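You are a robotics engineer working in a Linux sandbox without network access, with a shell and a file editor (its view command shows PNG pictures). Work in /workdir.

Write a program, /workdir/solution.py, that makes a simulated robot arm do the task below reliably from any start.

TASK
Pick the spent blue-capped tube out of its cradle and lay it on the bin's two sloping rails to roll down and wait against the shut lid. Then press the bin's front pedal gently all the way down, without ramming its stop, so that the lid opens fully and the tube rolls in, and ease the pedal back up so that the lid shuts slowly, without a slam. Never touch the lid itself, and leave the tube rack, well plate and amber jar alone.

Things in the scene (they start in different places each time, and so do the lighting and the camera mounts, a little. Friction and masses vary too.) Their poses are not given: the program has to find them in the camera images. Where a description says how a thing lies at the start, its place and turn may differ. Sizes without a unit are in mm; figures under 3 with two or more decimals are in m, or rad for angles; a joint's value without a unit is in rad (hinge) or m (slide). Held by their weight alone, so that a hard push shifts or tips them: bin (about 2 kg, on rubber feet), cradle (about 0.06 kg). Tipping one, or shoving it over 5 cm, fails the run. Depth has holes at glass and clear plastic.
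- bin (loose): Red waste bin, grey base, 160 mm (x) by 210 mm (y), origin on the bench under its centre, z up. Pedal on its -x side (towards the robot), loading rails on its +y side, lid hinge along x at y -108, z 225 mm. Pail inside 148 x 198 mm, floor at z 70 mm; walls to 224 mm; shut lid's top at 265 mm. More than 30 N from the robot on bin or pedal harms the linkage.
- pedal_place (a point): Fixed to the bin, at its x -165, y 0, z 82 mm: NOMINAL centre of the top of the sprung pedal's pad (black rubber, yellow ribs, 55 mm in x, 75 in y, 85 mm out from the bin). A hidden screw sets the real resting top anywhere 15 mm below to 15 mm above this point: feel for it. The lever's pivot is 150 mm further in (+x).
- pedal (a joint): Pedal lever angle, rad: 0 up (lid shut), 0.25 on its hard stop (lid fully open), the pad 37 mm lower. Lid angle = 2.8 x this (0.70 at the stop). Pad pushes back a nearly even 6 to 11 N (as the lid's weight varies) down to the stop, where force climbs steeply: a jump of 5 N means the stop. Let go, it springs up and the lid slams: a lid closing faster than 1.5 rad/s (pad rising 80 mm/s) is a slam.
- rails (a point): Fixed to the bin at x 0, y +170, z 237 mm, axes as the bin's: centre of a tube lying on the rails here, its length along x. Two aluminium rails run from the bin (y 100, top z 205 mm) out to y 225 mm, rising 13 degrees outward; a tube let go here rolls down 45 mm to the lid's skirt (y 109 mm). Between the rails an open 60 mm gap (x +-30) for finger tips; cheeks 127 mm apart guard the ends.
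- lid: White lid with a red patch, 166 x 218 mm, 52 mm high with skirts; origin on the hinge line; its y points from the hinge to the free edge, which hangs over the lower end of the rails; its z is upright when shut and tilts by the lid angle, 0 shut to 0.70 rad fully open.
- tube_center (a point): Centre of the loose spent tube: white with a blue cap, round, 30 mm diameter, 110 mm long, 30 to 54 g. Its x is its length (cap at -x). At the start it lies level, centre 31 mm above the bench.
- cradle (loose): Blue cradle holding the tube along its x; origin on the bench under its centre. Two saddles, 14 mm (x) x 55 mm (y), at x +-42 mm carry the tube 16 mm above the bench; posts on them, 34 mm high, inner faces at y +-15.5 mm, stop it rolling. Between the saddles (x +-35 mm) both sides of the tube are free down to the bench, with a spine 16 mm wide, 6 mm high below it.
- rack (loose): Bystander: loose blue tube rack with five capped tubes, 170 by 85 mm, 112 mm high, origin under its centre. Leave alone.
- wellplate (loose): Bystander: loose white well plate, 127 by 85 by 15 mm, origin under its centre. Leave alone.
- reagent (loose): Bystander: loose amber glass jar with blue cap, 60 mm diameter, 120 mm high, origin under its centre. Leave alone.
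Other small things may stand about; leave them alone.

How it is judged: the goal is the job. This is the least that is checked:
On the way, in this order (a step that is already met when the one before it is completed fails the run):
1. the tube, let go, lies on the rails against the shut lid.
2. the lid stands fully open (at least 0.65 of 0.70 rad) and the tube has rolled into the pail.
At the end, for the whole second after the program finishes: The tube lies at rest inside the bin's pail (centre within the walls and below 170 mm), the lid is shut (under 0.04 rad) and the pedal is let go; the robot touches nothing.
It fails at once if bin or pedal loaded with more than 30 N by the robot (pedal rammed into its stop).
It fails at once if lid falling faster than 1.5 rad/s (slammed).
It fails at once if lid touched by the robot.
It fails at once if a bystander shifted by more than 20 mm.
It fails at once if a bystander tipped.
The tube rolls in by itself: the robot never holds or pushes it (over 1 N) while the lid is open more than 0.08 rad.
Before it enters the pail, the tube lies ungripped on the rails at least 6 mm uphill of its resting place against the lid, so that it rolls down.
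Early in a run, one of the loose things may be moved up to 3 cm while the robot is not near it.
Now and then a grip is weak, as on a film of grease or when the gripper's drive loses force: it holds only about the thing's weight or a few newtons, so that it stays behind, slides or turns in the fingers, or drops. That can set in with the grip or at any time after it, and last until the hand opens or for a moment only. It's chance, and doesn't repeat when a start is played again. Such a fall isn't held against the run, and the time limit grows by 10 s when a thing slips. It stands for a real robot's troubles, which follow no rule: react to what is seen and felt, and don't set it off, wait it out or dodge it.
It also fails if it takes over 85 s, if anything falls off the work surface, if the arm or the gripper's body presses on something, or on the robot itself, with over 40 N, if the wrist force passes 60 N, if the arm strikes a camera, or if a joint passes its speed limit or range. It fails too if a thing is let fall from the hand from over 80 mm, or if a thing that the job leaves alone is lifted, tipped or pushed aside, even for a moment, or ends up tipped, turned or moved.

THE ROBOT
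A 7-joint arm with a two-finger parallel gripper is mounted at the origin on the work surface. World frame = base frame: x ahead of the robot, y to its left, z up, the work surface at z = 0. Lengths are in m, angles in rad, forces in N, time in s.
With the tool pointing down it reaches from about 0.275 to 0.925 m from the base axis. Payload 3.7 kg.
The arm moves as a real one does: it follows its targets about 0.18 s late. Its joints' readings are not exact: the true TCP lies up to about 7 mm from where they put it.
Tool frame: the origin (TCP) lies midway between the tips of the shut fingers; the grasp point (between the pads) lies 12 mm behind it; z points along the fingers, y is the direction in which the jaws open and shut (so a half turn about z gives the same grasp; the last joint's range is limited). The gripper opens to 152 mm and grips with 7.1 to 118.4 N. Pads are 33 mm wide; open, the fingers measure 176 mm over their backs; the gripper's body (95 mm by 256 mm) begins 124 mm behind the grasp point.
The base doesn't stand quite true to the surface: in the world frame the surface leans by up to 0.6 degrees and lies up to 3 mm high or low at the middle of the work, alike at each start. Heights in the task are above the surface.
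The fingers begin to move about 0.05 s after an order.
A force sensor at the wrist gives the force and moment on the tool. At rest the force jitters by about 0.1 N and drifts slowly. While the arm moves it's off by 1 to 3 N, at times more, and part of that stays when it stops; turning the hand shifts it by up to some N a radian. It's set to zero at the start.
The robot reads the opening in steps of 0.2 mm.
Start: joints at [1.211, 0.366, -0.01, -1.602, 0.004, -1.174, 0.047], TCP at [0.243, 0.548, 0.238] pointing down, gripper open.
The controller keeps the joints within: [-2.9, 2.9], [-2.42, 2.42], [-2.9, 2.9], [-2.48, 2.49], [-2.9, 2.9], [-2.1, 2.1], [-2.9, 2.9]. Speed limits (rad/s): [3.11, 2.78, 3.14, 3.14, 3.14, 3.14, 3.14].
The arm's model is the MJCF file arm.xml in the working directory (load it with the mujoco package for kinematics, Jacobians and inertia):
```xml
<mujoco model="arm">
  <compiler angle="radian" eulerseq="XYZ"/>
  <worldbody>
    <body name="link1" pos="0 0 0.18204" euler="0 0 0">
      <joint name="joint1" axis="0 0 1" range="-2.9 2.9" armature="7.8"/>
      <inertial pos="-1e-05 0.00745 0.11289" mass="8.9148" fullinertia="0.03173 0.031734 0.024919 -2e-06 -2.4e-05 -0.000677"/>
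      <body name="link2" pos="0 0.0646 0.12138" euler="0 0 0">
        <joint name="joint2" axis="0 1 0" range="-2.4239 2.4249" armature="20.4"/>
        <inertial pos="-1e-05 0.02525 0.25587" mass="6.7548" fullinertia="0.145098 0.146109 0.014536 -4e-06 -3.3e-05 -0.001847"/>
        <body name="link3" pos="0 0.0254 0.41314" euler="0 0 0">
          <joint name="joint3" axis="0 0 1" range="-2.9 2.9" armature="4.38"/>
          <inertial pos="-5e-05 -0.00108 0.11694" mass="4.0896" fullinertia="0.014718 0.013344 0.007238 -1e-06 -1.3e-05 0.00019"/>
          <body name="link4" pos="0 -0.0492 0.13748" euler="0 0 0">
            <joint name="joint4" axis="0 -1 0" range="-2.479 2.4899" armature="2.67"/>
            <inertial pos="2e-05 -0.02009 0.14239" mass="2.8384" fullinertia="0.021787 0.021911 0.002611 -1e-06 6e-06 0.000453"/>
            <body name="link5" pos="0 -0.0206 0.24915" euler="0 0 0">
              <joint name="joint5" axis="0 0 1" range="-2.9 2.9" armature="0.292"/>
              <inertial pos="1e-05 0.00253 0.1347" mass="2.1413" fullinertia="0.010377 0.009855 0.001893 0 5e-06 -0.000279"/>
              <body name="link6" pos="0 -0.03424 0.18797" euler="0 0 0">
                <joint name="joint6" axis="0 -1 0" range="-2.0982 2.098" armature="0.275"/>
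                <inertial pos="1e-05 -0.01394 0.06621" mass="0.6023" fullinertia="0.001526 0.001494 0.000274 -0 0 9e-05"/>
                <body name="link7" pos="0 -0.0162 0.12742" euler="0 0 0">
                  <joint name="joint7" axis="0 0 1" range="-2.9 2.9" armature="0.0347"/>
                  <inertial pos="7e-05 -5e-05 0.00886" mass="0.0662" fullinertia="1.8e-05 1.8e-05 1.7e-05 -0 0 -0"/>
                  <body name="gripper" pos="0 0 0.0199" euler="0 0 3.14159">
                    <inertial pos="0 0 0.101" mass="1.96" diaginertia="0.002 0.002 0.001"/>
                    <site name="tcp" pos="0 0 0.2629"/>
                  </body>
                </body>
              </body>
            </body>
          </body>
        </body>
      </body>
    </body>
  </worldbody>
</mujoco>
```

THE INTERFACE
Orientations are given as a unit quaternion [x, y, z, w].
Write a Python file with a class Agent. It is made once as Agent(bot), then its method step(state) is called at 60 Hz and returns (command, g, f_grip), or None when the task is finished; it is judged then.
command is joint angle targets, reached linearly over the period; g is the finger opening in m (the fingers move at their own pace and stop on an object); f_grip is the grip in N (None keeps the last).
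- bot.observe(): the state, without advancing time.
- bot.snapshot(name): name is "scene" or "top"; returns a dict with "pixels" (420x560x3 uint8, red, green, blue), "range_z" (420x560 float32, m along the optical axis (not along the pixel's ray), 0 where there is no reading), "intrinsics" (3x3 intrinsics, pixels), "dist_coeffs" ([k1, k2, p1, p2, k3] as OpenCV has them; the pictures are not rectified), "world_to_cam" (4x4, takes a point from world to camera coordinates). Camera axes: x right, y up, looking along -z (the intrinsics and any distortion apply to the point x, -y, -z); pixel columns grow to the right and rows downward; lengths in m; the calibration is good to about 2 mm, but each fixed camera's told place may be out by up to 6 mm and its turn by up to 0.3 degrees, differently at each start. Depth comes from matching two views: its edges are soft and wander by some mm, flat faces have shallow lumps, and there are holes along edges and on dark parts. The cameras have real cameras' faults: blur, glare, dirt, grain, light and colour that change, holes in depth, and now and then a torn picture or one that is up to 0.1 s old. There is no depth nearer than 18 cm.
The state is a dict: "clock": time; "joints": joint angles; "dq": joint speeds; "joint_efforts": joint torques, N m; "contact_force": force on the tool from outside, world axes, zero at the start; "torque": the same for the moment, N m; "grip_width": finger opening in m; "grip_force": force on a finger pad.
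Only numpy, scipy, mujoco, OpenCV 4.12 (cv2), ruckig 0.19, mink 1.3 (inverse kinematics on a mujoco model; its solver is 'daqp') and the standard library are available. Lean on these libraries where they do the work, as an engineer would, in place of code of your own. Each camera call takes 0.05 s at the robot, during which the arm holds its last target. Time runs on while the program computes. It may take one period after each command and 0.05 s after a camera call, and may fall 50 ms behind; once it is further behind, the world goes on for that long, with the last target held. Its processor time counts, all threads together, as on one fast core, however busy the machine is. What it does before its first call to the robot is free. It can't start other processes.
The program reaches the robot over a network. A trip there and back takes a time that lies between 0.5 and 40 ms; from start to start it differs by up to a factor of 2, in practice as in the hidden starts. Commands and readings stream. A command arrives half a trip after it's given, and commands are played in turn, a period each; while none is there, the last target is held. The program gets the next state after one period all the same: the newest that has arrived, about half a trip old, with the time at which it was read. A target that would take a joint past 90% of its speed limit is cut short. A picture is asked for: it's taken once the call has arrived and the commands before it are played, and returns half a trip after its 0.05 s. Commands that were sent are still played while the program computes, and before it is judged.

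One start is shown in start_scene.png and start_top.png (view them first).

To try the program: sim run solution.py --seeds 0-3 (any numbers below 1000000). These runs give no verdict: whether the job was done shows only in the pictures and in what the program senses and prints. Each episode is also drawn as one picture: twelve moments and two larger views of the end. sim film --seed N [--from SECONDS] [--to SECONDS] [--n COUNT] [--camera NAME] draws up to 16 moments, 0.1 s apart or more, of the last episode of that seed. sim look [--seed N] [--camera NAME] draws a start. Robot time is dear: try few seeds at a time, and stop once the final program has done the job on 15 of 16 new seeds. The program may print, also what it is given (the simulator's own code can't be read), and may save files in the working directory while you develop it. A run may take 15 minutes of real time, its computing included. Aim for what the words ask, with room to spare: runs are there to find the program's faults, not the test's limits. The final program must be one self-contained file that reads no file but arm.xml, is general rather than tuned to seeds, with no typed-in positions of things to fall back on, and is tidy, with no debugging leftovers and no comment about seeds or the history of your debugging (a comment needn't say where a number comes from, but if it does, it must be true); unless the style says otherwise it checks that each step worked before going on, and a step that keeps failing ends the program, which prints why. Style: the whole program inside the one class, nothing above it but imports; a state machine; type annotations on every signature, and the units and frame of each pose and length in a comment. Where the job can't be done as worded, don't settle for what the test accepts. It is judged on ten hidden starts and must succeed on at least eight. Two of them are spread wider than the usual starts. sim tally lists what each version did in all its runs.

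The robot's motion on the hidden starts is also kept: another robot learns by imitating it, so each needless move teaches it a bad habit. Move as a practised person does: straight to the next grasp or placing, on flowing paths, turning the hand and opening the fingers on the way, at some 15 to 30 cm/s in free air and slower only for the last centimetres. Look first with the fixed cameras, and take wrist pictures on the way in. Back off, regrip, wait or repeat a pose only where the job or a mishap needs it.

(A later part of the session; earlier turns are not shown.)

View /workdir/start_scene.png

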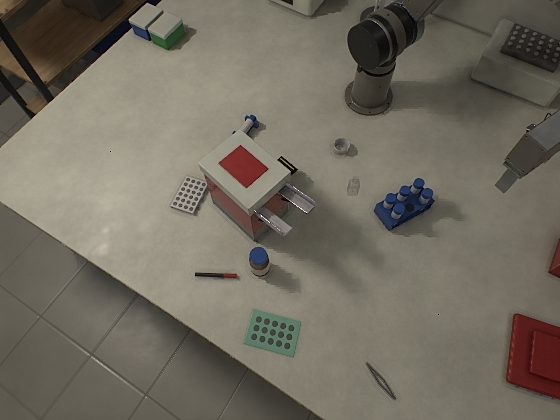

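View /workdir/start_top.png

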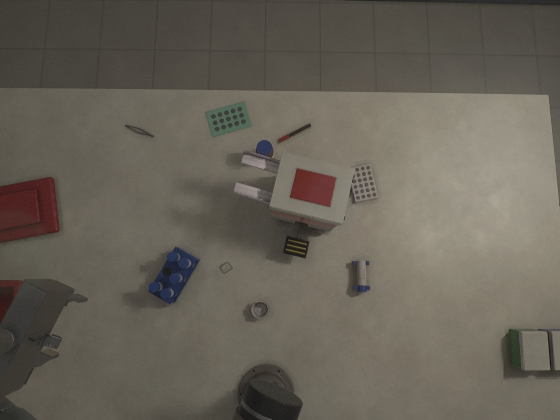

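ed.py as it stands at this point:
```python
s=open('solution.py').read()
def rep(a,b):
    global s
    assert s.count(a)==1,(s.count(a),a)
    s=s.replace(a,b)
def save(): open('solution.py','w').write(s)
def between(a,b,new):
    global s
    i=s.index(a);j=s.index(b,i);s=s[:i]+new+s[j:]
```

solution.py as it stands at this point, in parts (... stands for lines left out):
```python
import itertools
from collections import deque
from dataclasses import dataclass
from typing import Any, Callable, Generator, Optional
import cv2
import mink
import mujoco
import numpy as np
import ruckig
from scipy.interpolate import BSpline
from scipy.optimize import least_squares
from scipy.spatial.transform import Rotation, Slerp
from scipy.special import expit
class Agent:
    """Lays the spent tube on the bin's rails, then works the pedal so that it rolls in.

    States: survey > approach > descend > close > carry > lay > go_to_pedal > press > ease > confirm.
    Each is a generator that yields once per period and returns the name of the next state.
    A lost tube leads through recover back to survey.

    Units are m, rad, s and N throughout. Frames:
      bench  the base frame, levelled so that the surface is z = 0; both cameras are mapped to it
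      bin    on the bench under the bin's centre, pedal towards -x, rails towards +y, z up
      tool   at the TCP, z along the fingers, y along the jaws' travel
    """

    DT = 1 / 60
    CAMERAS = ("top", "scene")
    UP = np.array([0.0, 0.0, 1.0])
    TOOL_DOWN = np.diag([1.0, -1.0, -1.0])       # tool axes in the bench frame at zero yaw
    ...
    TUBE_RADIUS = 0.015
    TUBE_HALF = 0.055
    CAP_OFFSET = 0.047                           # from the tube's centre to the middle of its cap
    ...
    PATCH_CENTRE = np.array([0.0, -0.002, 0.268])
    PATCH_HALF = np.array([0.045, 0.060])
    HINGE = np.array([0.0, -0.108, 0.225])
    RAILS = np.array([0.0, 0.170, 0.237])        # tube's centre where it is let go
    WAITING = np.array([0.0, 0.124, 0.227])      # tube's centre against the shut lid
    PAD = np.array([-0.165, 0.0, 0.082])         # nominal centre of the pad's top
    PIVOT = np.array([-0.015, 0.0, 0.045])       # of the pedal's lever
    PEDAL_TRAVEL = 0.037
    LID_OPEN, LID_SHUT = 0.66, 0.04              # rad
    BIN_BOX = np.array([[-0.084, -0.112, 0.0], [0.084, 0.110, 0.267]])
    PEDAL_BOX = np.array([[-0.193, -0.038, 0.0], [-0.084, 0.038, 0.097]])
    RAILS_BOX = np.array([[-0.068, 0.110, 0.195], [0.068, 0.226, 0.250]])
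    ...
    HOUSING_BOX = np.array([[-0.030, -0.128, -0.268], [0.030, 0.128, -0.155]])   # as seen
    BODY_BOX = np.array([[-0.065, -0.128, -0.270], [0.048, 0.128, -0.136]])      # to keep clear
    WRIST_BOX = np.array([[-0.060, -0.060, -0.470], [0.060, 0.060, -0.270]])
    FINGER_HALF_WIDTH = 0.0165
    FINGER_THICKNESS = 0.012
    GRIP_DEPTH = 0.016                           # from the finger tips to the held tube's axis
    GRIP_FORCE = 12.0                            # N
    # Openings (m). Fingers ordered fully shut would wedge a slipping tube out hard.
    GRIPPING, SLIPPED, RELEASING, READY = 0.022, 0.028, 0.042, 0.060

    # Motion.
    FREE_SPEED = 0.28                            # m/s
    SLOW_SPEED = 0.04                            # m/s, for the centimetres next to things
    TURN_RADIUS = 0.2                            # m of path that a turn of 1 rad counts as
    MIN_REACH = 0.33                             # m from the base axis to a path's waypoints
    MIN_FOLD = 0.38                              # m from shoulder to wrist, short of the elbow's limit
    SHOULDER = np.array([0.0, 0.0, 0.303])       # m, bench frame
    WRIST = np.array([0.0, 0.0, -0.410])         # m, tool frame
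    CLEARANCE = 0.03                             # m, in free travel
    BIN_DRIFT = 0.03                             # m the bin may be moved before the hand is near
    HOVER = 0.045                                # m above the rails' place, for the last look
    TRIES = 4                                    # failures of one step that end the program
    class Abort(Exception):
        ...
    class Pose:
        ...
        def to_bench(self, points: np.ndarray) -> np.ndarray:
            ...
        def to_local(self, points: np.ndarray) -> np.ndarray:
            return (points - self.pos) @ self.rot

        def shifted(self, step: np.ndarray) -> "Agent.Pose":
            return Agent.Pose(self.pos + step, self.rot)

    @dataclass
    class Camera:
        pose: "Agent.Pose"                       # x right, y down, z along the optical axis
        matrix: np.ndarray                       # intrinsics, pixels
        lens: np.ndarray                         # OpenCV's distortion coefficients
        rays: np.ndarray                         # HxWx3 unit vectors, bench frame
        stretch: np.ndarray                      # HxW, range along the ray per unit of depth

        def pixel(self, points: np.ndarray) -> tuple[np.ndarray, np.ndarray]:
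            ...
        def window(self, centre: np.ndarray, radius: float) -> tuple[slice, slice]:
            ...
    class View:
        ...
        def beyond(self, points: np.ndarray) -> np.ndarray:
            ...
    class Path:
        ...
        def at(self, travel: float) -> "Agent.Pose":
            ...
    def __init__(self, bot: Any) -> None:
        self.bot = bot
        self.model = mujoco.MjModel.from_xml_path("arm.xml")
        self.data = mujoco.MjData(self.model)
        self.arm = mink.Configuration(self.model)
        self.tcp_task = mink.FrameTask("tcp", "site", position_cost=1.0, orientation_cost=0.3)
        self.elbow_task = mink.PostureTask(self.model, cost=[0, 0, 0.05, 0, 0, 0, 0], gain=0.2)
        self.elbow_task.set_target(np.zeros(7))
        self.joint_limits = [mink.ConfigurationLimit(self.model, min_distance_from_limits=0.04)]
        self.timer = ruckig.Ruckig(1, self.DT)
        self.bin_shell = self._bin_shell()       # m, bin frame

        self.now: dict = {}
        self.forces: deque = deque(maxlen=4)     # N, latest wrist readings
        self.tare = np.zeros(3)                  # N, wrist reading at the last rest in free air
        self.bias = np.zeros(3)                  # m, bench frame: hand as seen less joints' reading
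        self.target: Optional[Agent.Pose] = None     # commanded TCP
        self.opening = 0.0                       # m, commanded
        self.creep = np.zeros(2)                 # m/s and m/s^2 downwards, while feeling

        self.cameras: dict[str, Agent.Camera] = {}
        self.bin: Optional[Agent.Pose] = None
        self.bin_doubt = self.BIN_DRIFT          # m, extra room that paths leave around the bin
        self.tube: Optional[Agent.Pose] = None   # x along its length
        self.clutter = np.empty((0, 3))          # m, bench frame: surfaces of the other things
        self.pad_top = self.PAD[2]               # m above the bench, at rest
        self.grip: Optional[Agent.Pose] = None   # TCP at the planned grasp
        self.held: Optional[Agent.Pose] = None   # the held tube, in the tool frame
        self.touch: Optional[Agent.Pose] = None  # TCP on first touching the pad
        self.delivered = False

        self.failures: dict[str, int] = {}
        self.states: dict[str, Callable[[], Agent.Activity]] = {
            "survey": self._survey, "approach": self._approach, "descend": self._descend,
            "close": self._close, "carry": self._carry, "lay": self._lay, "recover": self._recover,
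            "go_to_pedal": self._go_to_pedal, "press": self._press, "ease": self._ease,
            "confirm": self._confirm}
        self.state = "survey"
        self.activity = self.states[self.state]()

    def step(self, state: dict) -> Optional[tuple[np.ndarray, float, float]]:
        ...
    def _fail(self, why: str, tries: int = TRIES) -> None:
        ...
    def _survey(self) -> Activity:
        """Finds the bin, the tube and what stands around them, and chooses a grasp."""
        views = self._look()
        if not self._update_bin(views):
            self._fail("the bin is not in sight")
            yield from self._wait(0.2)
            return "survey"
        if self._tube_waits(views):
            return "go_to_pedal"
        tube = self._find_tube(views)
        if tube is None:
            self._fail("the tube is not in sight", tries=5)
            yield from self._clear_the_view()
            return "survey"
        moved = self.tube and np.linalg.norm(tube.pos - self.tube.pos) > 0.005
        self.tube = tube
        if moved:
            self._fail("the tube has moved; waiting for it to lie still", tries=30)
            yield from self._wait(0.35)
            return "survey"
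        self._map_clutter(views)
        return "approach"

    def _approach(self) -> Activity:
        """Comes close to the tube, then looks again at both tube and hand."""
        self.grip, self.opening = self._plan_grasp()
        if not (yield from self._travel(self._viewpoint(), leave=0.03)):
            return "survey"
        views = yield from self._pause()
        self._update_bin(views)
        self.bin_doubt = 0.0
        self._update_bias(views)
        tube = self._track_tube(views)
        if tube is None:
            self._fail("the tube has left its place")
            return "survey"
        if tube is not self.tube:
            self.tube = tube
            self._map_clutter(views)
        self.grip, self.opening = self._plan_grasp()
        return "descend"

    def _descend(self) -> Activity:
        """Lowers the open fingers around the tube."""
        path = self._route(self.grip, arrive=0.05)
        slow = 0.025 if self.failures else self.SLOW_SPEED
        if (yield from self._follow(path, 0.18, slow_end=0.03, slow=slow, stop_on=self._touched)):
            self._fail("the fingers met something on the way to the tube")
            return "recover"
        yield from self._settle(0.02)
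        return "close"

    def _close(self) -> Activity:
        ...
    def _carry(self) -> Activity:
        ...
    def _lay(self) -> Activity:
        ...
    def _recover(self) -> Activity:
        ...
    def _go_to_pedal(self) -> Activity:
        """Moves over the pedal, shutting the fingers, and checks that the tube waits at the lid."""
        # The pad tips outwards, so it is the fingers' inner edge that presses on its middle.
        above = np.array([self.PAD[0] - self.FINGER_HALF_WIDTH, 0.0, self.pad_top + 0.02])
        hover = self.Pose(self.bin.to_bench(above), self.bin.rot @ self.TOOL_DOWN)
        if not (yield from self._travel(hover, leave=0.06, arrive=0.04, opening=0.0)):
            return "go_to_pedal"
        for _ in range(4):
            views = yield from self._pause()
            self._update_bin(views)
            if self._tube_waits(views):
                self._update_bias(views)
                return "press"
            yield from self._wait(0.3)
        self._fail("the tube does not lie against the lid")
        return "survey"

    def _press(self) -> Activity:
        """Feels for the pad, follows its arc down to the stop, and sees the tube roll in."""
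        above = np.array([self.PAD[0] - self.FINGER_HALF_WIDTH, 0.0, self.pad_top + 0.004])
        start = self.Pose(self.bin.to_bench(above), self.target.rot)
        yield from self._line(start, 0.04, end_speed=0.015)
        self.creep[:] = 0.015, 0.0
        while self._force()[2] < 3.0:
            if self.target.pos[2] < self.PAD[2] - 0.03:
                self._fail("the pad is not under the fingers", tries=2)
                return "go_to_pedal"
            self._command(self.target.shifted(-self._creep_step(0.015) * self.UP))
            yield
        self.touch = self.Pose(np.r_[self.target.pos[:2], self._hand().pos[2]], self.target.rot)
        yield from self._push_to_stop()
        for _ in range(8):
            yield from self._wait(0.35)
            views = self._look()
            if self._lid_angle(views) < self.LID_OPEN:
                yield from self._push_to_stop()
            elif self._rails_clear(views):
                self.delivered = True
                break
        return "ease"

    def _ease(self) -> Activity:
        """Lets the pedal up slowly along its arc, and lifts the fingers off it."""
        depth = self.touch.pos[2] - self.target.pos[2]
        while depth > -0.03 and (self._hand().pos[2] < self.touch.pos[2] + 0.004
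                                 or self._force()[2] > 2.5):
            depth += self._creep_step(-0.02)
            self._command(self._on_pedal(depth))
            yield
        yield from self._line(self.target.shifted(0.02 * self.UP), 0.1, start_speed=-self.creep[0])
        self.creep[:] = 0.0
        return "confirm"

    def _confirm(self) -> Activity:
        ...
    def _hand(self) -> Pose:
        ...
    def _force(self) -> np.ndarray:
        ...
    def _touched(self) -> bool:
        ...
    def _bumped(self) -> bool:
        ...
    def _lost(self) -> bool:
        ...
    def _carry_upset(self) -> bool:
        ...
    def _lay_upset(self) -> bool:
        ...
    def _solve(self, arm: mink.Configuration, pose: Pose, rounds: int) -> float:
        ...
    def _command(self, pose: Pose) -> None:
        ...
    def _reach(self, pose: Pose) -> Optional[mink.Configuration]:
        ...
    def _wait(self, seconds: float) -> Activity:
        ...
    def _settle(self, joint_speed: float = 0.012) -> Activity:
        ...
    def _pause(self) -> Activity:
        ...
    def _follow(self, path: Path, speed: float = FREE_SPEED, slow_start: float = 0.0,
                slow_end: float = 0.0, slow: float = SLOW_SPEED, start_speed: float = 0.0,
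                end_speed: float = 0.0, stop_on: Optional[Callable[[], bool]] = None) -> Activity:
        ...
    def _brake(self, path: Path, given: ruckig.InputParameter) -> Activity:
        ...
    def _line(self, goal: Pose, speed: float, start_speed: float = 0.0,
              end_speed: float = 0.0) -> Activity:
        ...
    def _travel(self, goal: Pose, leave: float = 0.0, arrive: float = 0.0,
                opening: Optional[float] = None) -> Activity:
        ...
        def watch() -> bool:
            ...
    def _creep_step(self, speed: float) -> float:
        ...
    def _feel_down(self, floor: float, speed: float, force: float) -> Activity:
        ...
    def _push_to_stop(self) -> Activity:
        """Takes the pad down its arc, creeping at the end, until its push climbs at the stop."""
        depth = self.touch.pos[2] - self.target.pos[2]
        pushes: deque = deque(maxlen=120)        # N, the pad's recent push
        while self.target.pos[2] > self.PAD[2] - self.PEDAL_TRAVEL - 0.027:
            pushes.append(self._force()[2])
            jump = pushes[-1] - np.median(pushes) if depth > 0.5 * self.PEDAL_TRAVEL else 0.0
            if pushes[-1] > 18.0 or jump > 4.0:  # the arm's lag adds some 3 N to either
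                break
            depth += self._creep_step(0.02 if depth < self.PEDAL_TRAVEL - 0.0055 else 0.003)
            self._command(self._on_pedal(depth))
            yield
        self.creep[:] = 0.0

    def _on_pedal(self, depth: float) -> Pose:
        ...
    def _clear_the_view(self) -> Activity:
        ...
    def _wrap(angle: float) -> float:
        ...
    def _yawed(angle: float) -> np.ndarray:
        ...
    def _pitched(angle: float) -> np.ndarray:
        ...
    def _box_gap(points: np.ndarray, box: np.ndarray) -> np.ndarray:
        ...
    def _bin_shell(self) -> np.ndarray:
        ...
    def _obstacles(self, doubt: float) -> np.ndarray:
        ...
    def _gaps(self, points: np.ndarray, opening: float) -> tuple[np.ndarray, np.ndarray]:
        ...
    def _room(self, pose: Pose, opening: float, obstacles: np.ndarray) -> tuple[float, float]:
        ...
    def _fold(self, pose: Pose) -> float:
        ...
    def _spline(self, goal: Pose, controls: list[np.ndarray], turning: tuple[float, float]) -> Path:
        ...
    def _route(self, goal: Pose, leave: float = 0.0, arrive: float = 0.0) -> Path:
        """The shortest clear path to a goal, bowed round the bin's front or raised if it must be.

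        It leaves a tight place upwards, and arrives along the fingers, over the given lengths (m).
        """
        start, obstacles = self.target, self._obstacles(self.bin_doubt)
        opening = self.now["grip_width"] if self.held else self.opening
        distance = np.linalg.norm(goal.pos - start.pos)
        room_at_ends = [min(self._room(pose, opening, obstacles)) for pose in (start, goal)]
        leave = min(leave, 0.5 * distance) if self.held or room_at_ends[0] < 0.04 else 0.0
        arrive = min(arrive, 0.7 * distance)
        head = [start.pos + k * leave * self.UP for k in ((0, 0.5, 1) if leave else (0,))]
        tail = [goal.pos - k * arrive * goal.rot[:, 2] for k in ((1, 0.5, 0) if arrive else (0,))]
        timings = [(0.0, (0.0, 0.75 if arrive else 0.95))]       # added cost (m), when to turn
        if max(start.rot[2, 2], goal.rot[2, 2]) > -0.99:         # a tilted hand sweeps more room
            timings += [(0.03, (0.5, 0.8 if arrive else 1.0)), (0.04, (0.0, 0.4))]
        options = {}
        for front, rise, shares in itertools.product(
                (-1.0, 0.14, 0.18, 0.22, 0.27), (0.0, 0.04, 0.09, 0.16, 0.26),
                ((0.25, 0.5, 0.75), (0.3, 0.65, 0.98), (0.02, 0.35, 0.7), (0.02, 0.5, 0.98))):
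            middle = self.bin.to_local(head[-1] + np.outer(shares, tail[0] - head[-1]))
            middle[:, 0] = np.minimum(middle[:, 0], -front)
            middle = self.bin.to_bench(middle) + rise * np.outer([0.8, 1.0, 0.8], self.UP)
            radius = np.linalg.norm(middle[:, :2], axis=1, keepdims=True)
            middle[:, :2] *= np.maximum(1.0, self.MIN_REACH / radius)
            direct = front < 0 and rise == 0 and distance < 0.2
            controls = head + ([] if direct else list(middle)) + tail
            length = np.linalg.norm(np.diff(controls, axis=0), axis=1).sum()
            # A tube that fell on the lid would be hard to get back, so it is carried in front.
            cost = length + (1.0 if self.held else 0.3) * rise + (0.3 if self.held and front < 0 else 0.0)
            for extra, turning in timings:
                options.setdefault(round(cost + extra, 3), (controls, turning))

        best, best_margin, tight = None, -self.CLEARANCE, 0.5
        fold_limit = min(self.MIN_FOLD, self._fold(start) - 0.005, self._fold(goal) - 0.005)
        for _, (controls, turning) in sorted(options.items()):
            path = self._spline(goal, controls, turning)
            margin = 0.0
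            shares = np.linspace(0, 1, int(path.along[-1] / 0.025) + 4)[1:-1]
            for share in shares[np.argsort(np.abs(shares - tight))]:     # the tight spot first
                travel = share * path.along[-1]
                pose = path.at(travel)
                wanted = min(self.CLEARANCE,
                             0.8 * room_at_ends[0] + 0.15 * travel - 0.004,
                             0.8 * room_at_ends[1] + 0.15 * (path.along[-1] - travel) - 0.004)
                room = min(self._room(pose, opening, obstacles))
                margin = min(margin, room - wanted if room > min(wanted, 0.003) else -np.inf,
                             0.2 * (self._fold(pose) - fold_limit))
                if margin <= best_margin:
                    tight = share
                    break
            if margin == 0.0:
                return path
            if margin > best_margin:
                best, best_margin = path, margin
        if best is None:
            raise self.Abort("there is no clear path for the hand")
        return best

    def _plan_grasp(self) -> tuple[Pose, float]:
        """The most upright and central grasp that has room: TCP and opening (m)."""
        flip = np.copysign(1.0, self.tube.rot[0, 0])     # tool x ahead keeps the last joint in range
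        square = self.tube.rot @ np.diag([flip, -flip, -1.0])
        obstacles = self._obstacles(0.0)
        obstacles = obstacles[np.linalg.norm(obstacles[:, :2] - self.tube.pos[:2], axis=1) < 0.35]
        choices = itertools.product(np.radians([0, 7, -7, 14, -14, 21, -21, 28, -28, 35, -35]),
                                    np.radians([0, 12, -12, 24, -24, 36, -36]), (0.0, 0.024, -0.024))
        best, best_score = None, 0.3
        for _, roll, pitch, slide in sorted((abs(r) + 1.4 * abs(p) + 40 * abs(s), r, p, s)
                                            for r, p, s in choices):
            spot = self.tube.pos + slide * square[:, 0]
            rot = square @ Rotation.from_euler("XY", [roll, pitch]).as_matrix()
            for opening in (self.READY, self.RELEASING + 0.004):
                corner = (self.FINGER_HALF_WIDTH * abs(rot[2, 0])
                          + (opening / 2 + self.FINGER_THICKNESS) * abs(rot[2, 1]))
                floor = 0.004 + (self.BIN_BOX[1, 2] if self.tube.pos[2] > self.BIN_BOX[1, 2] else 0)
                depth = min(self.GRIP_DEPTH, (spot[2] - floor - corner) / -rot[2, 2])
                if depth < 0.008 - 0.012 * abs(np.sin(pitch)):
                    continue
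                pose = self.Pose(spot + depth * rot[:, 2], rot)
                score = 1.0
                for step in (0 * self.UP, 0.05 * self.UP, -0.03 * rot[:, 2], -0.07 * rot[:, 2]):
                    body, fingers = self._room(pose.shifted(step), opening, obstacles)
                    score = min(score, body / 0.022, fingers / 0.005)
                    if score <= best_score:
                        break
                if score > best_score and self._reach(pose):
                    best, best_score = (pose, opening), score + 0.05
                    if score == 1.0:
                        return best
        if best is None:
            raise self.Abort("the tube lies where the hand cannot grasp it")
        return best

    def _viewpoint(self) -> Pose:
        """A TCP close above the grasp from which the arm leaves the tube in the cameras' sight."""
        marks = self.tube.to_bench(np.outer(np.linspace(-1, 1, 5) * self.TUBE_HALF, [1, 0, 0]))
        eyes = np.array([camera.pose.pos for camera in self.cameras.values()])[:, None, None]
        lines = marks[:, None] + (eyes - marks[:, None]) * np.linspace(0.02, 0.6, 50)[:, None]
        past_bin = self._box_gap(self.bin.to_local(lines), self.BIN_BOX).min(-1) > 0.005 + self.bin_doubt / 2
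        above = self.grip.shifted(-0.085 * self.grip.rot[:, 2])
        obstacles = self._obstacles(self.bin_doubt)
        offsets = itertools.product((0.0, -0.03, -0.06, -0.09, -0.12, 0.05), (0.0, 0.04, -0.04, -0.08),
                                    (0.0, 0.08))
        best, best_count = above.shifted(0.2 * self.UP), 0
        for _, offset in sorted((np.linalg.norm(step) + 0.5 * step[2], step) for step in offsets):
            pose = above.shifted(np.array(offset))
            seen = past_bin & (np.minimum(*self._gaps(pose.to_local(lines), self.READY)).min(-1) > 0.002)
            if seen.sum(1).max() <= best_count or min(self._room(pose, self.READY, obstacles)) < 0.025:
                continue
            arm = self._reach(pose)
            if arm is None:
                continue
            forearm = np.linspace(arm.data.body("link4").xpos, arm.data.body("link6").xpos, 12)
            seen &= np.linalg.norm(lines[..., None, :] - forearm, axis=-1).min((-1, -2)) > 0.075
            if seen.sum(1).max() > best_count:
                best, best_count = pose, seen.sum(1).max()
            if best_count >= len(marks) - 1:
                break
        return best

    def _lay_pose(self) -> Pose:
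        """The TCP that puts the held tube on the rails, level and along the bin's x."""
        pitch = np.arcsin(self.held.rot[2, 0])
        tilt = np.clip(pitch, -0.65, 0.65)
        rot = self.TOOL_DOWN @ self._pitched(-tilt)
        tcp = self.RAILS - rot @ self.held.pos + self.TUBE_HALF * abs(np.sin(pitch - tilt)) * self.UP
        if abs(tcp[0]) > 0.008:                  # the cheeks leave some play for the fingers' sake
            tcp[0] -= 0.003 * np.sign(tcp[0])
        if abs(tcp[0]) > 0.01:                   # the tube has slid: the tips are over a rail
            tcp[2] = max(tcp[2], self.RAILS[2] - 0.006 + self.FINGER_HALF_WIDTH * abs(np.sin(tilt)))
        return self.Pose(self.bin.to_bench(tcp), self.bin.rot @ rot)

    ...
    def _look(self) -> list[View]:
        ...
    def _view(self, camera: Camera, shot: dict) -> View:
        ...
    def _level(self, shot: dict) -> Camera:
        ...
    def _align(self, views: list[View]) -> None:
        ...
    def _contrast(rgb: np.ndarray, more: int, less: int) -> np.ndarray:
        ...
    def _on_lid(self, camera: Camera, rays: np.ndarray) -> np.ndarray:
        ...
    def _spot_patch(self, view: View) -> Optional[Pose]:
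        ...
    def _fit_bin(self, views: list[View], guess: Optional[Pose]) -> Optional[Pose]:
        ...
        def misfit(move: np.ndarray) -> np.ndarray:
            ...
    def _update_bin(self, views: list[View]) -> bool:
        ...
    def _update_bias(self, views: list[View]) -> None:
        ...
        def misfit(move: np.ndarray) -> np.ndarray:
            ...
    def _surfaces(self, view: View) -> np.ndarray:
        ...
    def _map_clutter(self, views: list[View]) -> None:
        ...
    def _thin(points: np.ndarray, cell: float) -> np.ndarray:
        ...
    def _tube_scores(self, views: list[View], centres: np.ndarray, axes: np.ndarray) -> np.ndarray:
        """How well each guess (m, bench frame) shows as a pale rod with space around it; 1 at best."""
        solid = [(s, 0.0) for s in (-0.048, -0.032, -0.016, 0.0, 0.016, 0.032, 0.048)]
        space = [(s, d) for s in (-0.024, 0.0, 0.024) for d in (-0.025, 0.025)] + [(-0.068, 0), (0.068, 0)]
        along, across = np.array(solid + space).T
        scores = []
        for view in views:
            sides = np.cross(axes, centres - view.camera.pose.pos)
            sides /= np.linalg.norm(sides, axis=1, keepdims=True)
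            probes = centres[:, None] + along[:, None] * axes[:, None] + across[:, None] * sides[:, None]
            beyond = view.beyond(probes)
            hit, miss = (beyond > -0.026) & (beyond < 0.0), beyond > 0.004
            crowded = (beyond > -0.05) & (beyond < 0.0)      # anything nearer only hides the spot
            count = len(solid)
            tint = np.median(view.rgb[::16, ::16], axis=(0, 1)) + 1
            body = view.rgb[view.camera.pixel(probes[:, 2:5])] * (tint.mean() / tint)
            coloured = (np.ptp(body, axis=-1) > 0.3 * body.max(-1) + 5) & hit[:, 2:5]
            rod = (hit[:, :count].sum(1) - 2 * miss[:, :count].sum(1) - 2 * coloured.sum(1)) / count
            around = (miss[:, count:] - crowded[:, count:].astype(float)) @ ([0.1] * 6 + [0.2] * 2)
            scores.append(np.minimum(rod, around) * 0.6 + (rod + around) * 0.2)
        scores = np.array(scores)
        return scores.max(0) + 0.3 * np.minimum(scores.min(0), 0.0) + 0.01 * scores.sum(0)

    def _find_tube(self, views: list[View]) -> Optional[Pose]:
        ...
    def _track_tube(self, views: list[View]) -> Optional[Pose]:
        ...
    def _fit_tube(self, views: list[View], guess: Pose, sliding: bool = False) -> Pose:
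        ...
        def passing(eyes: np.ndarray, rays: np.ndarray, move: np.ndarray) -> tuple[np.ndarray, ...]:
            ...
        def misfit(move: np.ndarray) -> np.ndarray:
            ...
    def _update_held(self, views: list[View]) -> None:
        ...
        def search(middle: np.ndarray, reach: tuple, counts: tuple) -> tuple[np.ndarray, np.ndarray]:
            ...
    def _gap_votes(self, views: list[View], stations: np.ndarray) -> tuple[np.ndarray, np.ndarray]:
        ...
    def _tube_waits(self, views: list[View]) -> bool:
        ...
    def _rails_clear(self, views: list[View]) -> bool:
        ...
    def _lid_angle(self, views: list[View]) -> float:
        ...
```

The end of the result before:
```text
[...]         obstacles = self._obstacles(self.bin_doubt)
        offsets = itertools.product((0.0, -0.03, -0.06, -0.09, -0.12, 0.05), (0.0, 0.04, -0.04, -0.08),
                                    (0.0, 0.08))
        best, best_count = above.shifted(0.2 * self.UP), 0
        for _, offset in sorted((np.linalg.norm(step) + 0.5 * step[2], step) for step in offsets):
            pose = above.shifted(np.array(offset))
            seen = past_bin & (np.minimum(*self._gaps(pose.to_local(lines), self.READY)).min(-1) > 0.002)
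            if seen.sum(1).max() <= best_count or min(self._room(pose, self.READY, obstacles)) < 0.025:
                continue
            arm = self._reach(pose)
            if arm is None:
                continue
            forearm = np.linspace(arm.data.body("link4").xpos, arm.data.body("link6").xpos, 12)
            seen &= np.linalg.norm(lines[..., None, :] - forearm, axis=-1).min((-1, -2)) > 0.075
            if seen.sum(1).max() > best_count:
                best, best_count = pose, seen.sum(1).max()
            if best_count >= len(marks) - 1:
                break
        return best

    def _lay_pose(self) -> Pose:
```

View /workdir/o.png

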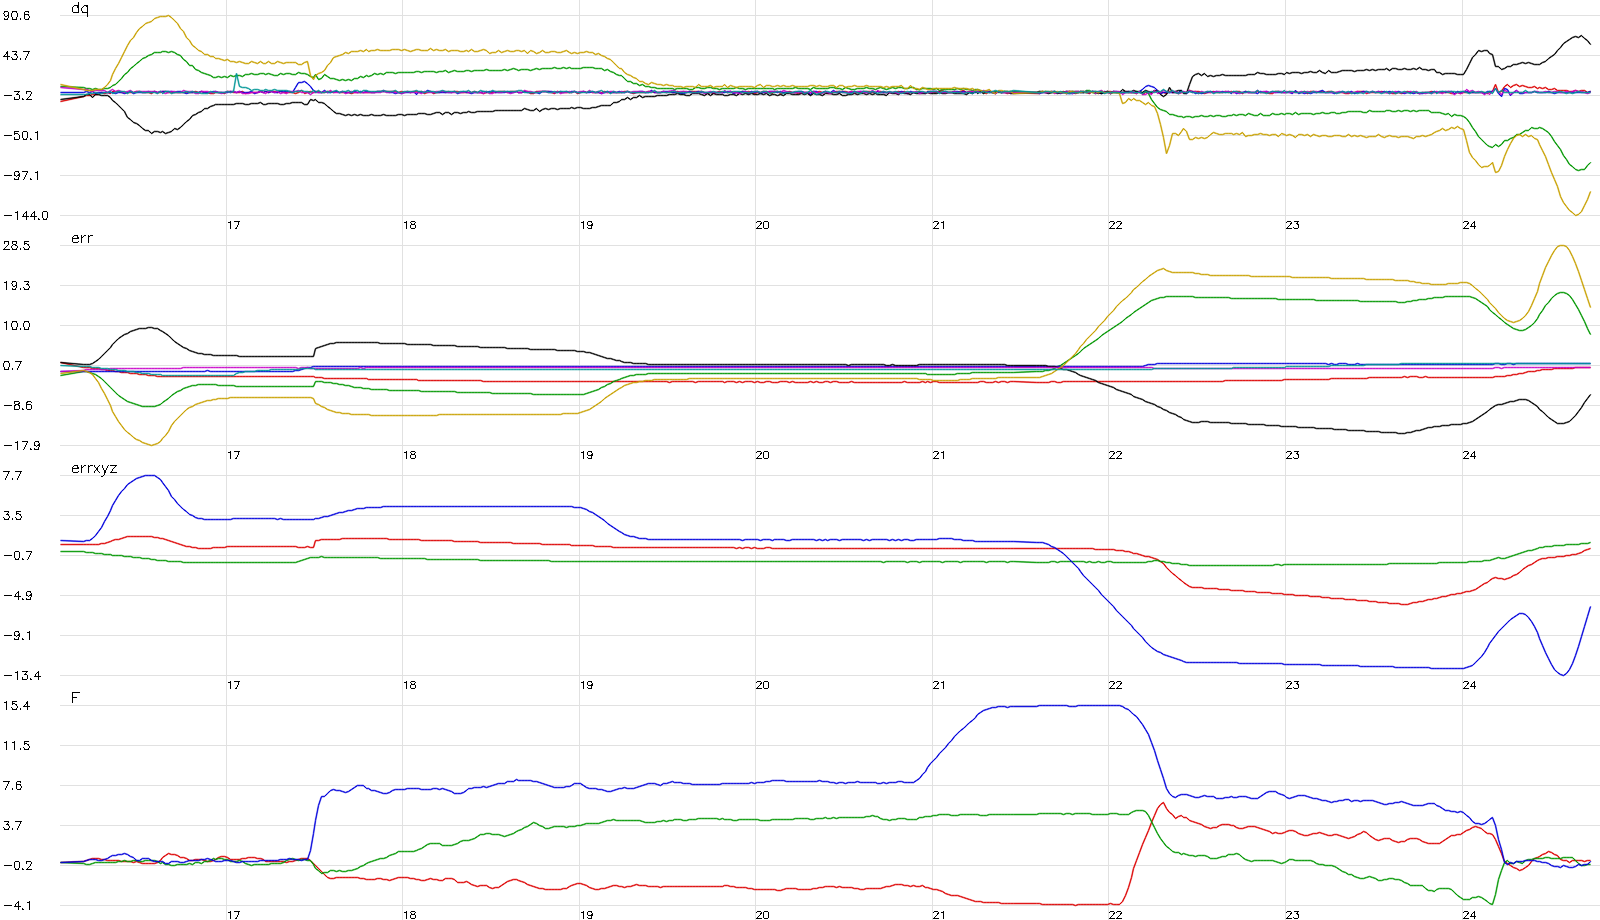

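```bash
cd /workdir; python - <<'E'
from ed import *
rep('''            depth += self._creep_step(-0.02)
''','''            depth += self._creep_step(-self.EASE_SPEED)
''')
rep('''    TURN_RADIUS =''','''    EASE_SPEED = 0.015                           # m/s; the lagging arm may catch up at twice this
    TURN_RADIUS =''')
rep("adds some 3 N to either","adds a few N to either")
rep("Finds the bin, the tube and what stands around them, and chooses a grasp.","Finds the bin, the tube and what stands around them.")
rep("Comes close to the tube, then looks again at both tube and hand.","Chooses a grasp and comes close to it, then looks again at bin, tube and hand.")
rep("Units are m, rad, s and N throughout. Frames:","Units are m, rad, s and N throughout, and poses are in the bench frame unless noted. Frames:")
rep("# commanded TCP","# commanded TCP, m, bench frame")
rep("self.bin: Optional[Agent.Pose] = None\n","self.bin: Optional[Agent.Pose] = None    # m, bench frame\n")
rep("# x along its length","# m, bench frame; x along its length")
rep("# TCP at the planned grasp","# TCP at the planned grasp, m, bench frame")
rep("# the held tube, in the tool frame","# the held tube, m, tool frame")
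rep("# TCP on first touching the pad","# TCP on first touching the pad, m, bench frame")
rep("# x right, y down, z along the optical axis","# m, bench frame; x right, y down, z forwards")
rep("slow = 0.025 if self.failures else self.SLOW_SPEED","slow = 0.025 if self.failures else self.SLOW_SPEED       # warier after a mishap")
rep("self.pad_top + 0.02])","self.pad_top + 0.02])    # m, bin frame")
rep("self.pad_top + 0.004])","self.pad_top + 0.004])   # m, bin frame")
rep("+ self.TUBE_HALF * abs(np.sin(pitch - tilt)) * self.UP\n","                  # m, bin frame\n        tcp[2] += self.TUBE_HALF * abs(np.sin(pitch - tilt))     # one end still hangs low\n")
rep('''        options = {}
        for front''','''        options = {}
        # Waypoints: m in front of the bin's centre (-1: anywhere), m raised, and shares of the way.
        for front''')
rep('''        choices = itertools''','''        # Roll about the tube (rad), pitch about the jaws' axis (rad), and shift along the tube (m).
        choices = itertools''')
rep('''        offsets = itertools''','''        # From the point above the grasp, m, bench frame.
        offsets = itertools''')
rep('''        solid = [(s, 0.0)''','''        # Probes along and across the tube (m), inside it and in the space around it.
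        solid = [(s, 0.0)''')
save()
E
sed -n '/def _lay_pose/,/def _look/p' solution.py; awk 'length>112{print FILENAME": "FNR}' solution.py
python - <<'E'
import ast
t=ast.parse(open('/workdir/solution.py').read())
print([type(n).__name__ for n in t.body][-3:])
for n in ast.walk(t):
    if isinstance(n,ast.Lambda): print('lambda',n.lineno)
    if isinstance(n,ast.FunctionDef) and (n.returns is None or any(a.annotation is None and a.arg!='self' for a in n.args.args)): print('unannotated',n.name)
import re;s=open('/workdir/solution.py').read()
print([w for w in set(re.findall(r'\b[A-Z_]{3,}\b|\b_[a-z_]+\b',s)) if len(re.findall(r'\b'+w+r'\b',s))==1])
E
sim run solution.py --seeds 1000-1007 | grep -v printed:
```

```text
    def _lay_pose(self) -> Pose:
        """The TCP that puts the held tube on the rails, level and along the bin's x."""
        pitch = np.arcsin(self.held.rot[2, 0])
        tilt = np.clip(pitch, -0.65, 0.65)
        rot = self.TOOL_DOWN @ self._pitched(-tilt)
        tcp = self.RAILS - rot @ self.held.pos                   # m, bin frame
        tcp[2] += self.TUBE_HALF * abs(np.sin(pitch - tilt))     # one end still hangs low
        if abs(tcp[0]) > 0.008:                  # the cheeks leave some play for the fingers' sake
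            tcp[0] -= 0.003 * np.sign(tcp[0])
        if abs(tcp[0]) > 0.01:                   # the tube has slid: the tips are over a rail
            tcp[2] = max(tcp[2], self.RAILS[2] - 0.006 + self.FINGER_HALF_WIDTH * abs(np.sin(tilt)))
        return self.Pose(self.bin.to_bench(tcp), self.bin.rot @ rot)

    # ------------------------------------------------------------------ vision

    def _look(self) -> list[View]:
['ImportFrom', 'ImportFrom', 'ClassDef']
['RETR_EXTERNAL', 'MORPH_GRADIENT', 'CHAIN_APPROX_NONE', 'CC_STAT_AREA', '__init__']
seed 1000: ran (28.27 s, 0.25 s of it while the program computed)
  peaks (forces smoothed over 0.04 s; joint_speed as a share of its limit): {'wrist_N': 15.57, 'joint_speed': 0.23}
    Done: the tube has rolled into the bin and the lid is shut.
seed 1001: ran (26.93 s, 0.33 s of it while the program computed)
  peaks (forces smoothed over 0.04 s; joint_speed as a share of its limit): {'wrist_N': 15.59, 'joint_speed': 0.28}
    Done: the tube has rolled into the bin and the lid is shut.
seed 1002: ran (27.47 s, 0.3 s of it while the program computed)
  peaks (forces smoothed over 0.04 s; joint_speed as a share of its limit): {'wrist_N': 16.64, 'joint_speed': 0.24}
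    Done: the tube has rolled into the bin and the lid is shut.
seed 1003: ran (26.87 s, 0.3 s of it while the program computed)
  peaks (forces smoothed over 0.04 s; joint_speed as a share of its limit): {'wrist_N': 16.93, 'joint_speed': 0.29}
    Done: the tube has rolled into the bin and the lid is shut.
seed 1004: ran (27.27 s, 0.4 s of it while the program computed)
  peaks (forces smoothed over 0.04 s; joint_speed as a share of its limit): {'wrist_N': 17.22, 'joint_speed': 0.21}
    Done: the tube has rolled into the bin and the lid is shut.
seed 1005: ran (27.39 s, 0.35 s of it while the program computed)
  peaks (forces smoothed over 0.04 s; joint_speed as a share of its limit): {'wrist_N': 16.8, 'joint_speed': 0.22}
    Done: the tube has rolled into the bin and the lid is shut.
seed 1006: ran (26.51 s, 0.6 s of it while the program computed)
  peaks (forces smoothed over 0.04 s; joint_speed as a share of its limit): {'wrist_N': 15.49, 'joint_speed': 0.4}
    Done: the tube has rolled into the bin and the lid is shut.
seed 1007: ran (27.11 s, 0.29 s of it while the program computed)
  peaks (forces smoothed over 0.04 s; joint_speed as a share of its limit): {'wrist_N': 17.01, 'joint_speed': 0.24}
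    Done: the tube has rolled into the bin and the lid is shut.
seed 1000 drawn, picture: /workdir/pics/film_57_1000.png
seed 1001 drawn, picture: /workdir/pics/film_57_1001.png
seed 1002 drawn, picture: /workdir/pics/film_57_1002.png
seed 1003 drawn, picture: /workdir/pics/film_57_1003.png
seed 1004 drawn, picture: /workdir/pics/film_57_1004.png
seed 1005 drawn, picture: /workdir/pics/film_57_1005.png
seed 1006 drawn, picture: /workdir/pics/film_57_1006.png
seed 1007 drawn, picture: /workdir/pics/film_57_1007.png
8 run
```

```bash
cd /workdir; sim run solution.py --seeds 1008-1015 | grep -v -e printed: -e drawn; sim tally | tail -8; python - <<'E'
import cv2,glob,numpy as np
ims=[cv2.resize(cv2.imread(glob.glob(f'pics/film_*_{s}.png')[0])[675:,:600][100:360,120:500],None,fx=1.3,fy=1.3) for s in range(1000,1016)]
cv2.imwrite('o.png',np.vstack([np.hstack(ims[i:i+4]) for i in range(0,16,4)]))
E
sim film --seed 1006 --from 11 --to 26 --n 16 --camera scene; cp $(ls -t pics/part* | head -1) o3.png
```

View /workdir/o.png

View /workdir/o3.png

```text
seed 1008: ran (26.42 s, 0.24 s of it while the program computed)
  peaks (forces smoothed over 0.04 s; joint_speed as a share of its limit): {'wrist_N': 15.31, 'joint_speed': 0.25}
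    Done: the tube has rolled into the bin and the lid is shut.
seed 1009: ran (28.38 s, 0.31 s of it while the program computed)
  peaks (forces smoothed over 0.04 s; joint_speed as a share of its limit): {'wrist_N': 17.31, 'joint_speed': 0.24}
    Done: the tube has rolled into the bin and the lid is shut.
seed 1010: ran (27.57 s, 0.31 s of it while the program computed)
  peaks (forces smoothed over 0.04 s; joint_speed as a share of its limit): {'wrist_N': 15.39, 'joint_speed': 0.24}
    Done: the tube has rolled into the bin and the lid is shut.
seed 1011: ran (27.36 s, 0.26 s of it while the program computed)
  peaks (forces smoothed over 0.04 s; joint_speed as a share of its limit): {'wrist_N': 16.4, 'joint_speed': 0.31}
    Done: the tube has rolled into the bin and the lid is shut.
seed 1012: ran (27.35 s, 0.28 s of it while the program computed)
  peaks (forces smoothed over 0.04 s; joint_speed as a share of its limit): {'wrist_N': 15.88, 'joint_speed': 0.24}
    Done: the tube has rolled into the bin and the lid is shut.
seed 1013: ran (32.67 s, 0.51 s of it while the program computed)
  peaks (forces smoothed over 0.04 s; joint_speed as a share of its limit): {'wrist_N': 18.38, 'joint_speed': 0.27}
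    8.3 s, carry: the tube slipped from the fingers
    Done: the tube has rolled into the bin and the lid is shut.
seed 1014: ran (27.15 s, 0.31 s of it while the program computed)
  peaks (forces smoothed over 0.04 s; joint_speed as a share of its limit): {'wrist_N': 18.11, 'joint_speed': 0.25}
    Done: the tube has rolled into the bin and the lid is shut.
seed 1015: ran (26.61 s, 0.34 s of it while the program computed)
  peaks (forces smoothed over 0.04 s; joint_speed as a share of its limit): {'wrist_N': 15.54, 'joint_speed': 0.31}
    Done: the tube has rolled into the bin and the lid is shut.
8 run
version 13, devd.py: 1 runs, on seeds 25; peak wrist force 16 N, highest fall 76 mm, largest shift of a thing to be left alone 3 mm
version 14, devd.py: 1 runs, on seeds 26; peak wrist force 53 N, highest fall 199 mm, largest shift of a thing to be left alone 3 mm
version 15, devd.py: 1 runs, on seeds 27; peak wrist force 17 N, highest fall 59 mm, largest shift of a thing to be left alone 2 mm
version 16, devd.py: 1 runs, on seeds 28; peak wrist force 3 N, highest fall 54 mm, largest shift of a thing to be left alone 1 mm
version 17, devd.py: 1 runs, on seeds 26; peak wrist force 16 N, highest fall 183 mm, largest shift of a thing to be left alone 3 mm
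version 18, devd.py: 1 runs, on seeds 30; peak wrist force 16 N, highest fall 56 mm, largest shift of a thing to be left alone 3 mm
version 19, dev.py: 1 runs, on seeds 28; peak wrist force 17 N, highest fall 59 mm, largest shift of a thing to be left alone 1 mm
version 20, solution.py as it stands: 16 runs, on seeds 1000-1015; peak wrist force 18 N, highest fall 76 mm, largest shift of a thing to be left alone 10 mm
picture: /workdir/pics/part_2_1006.png
```

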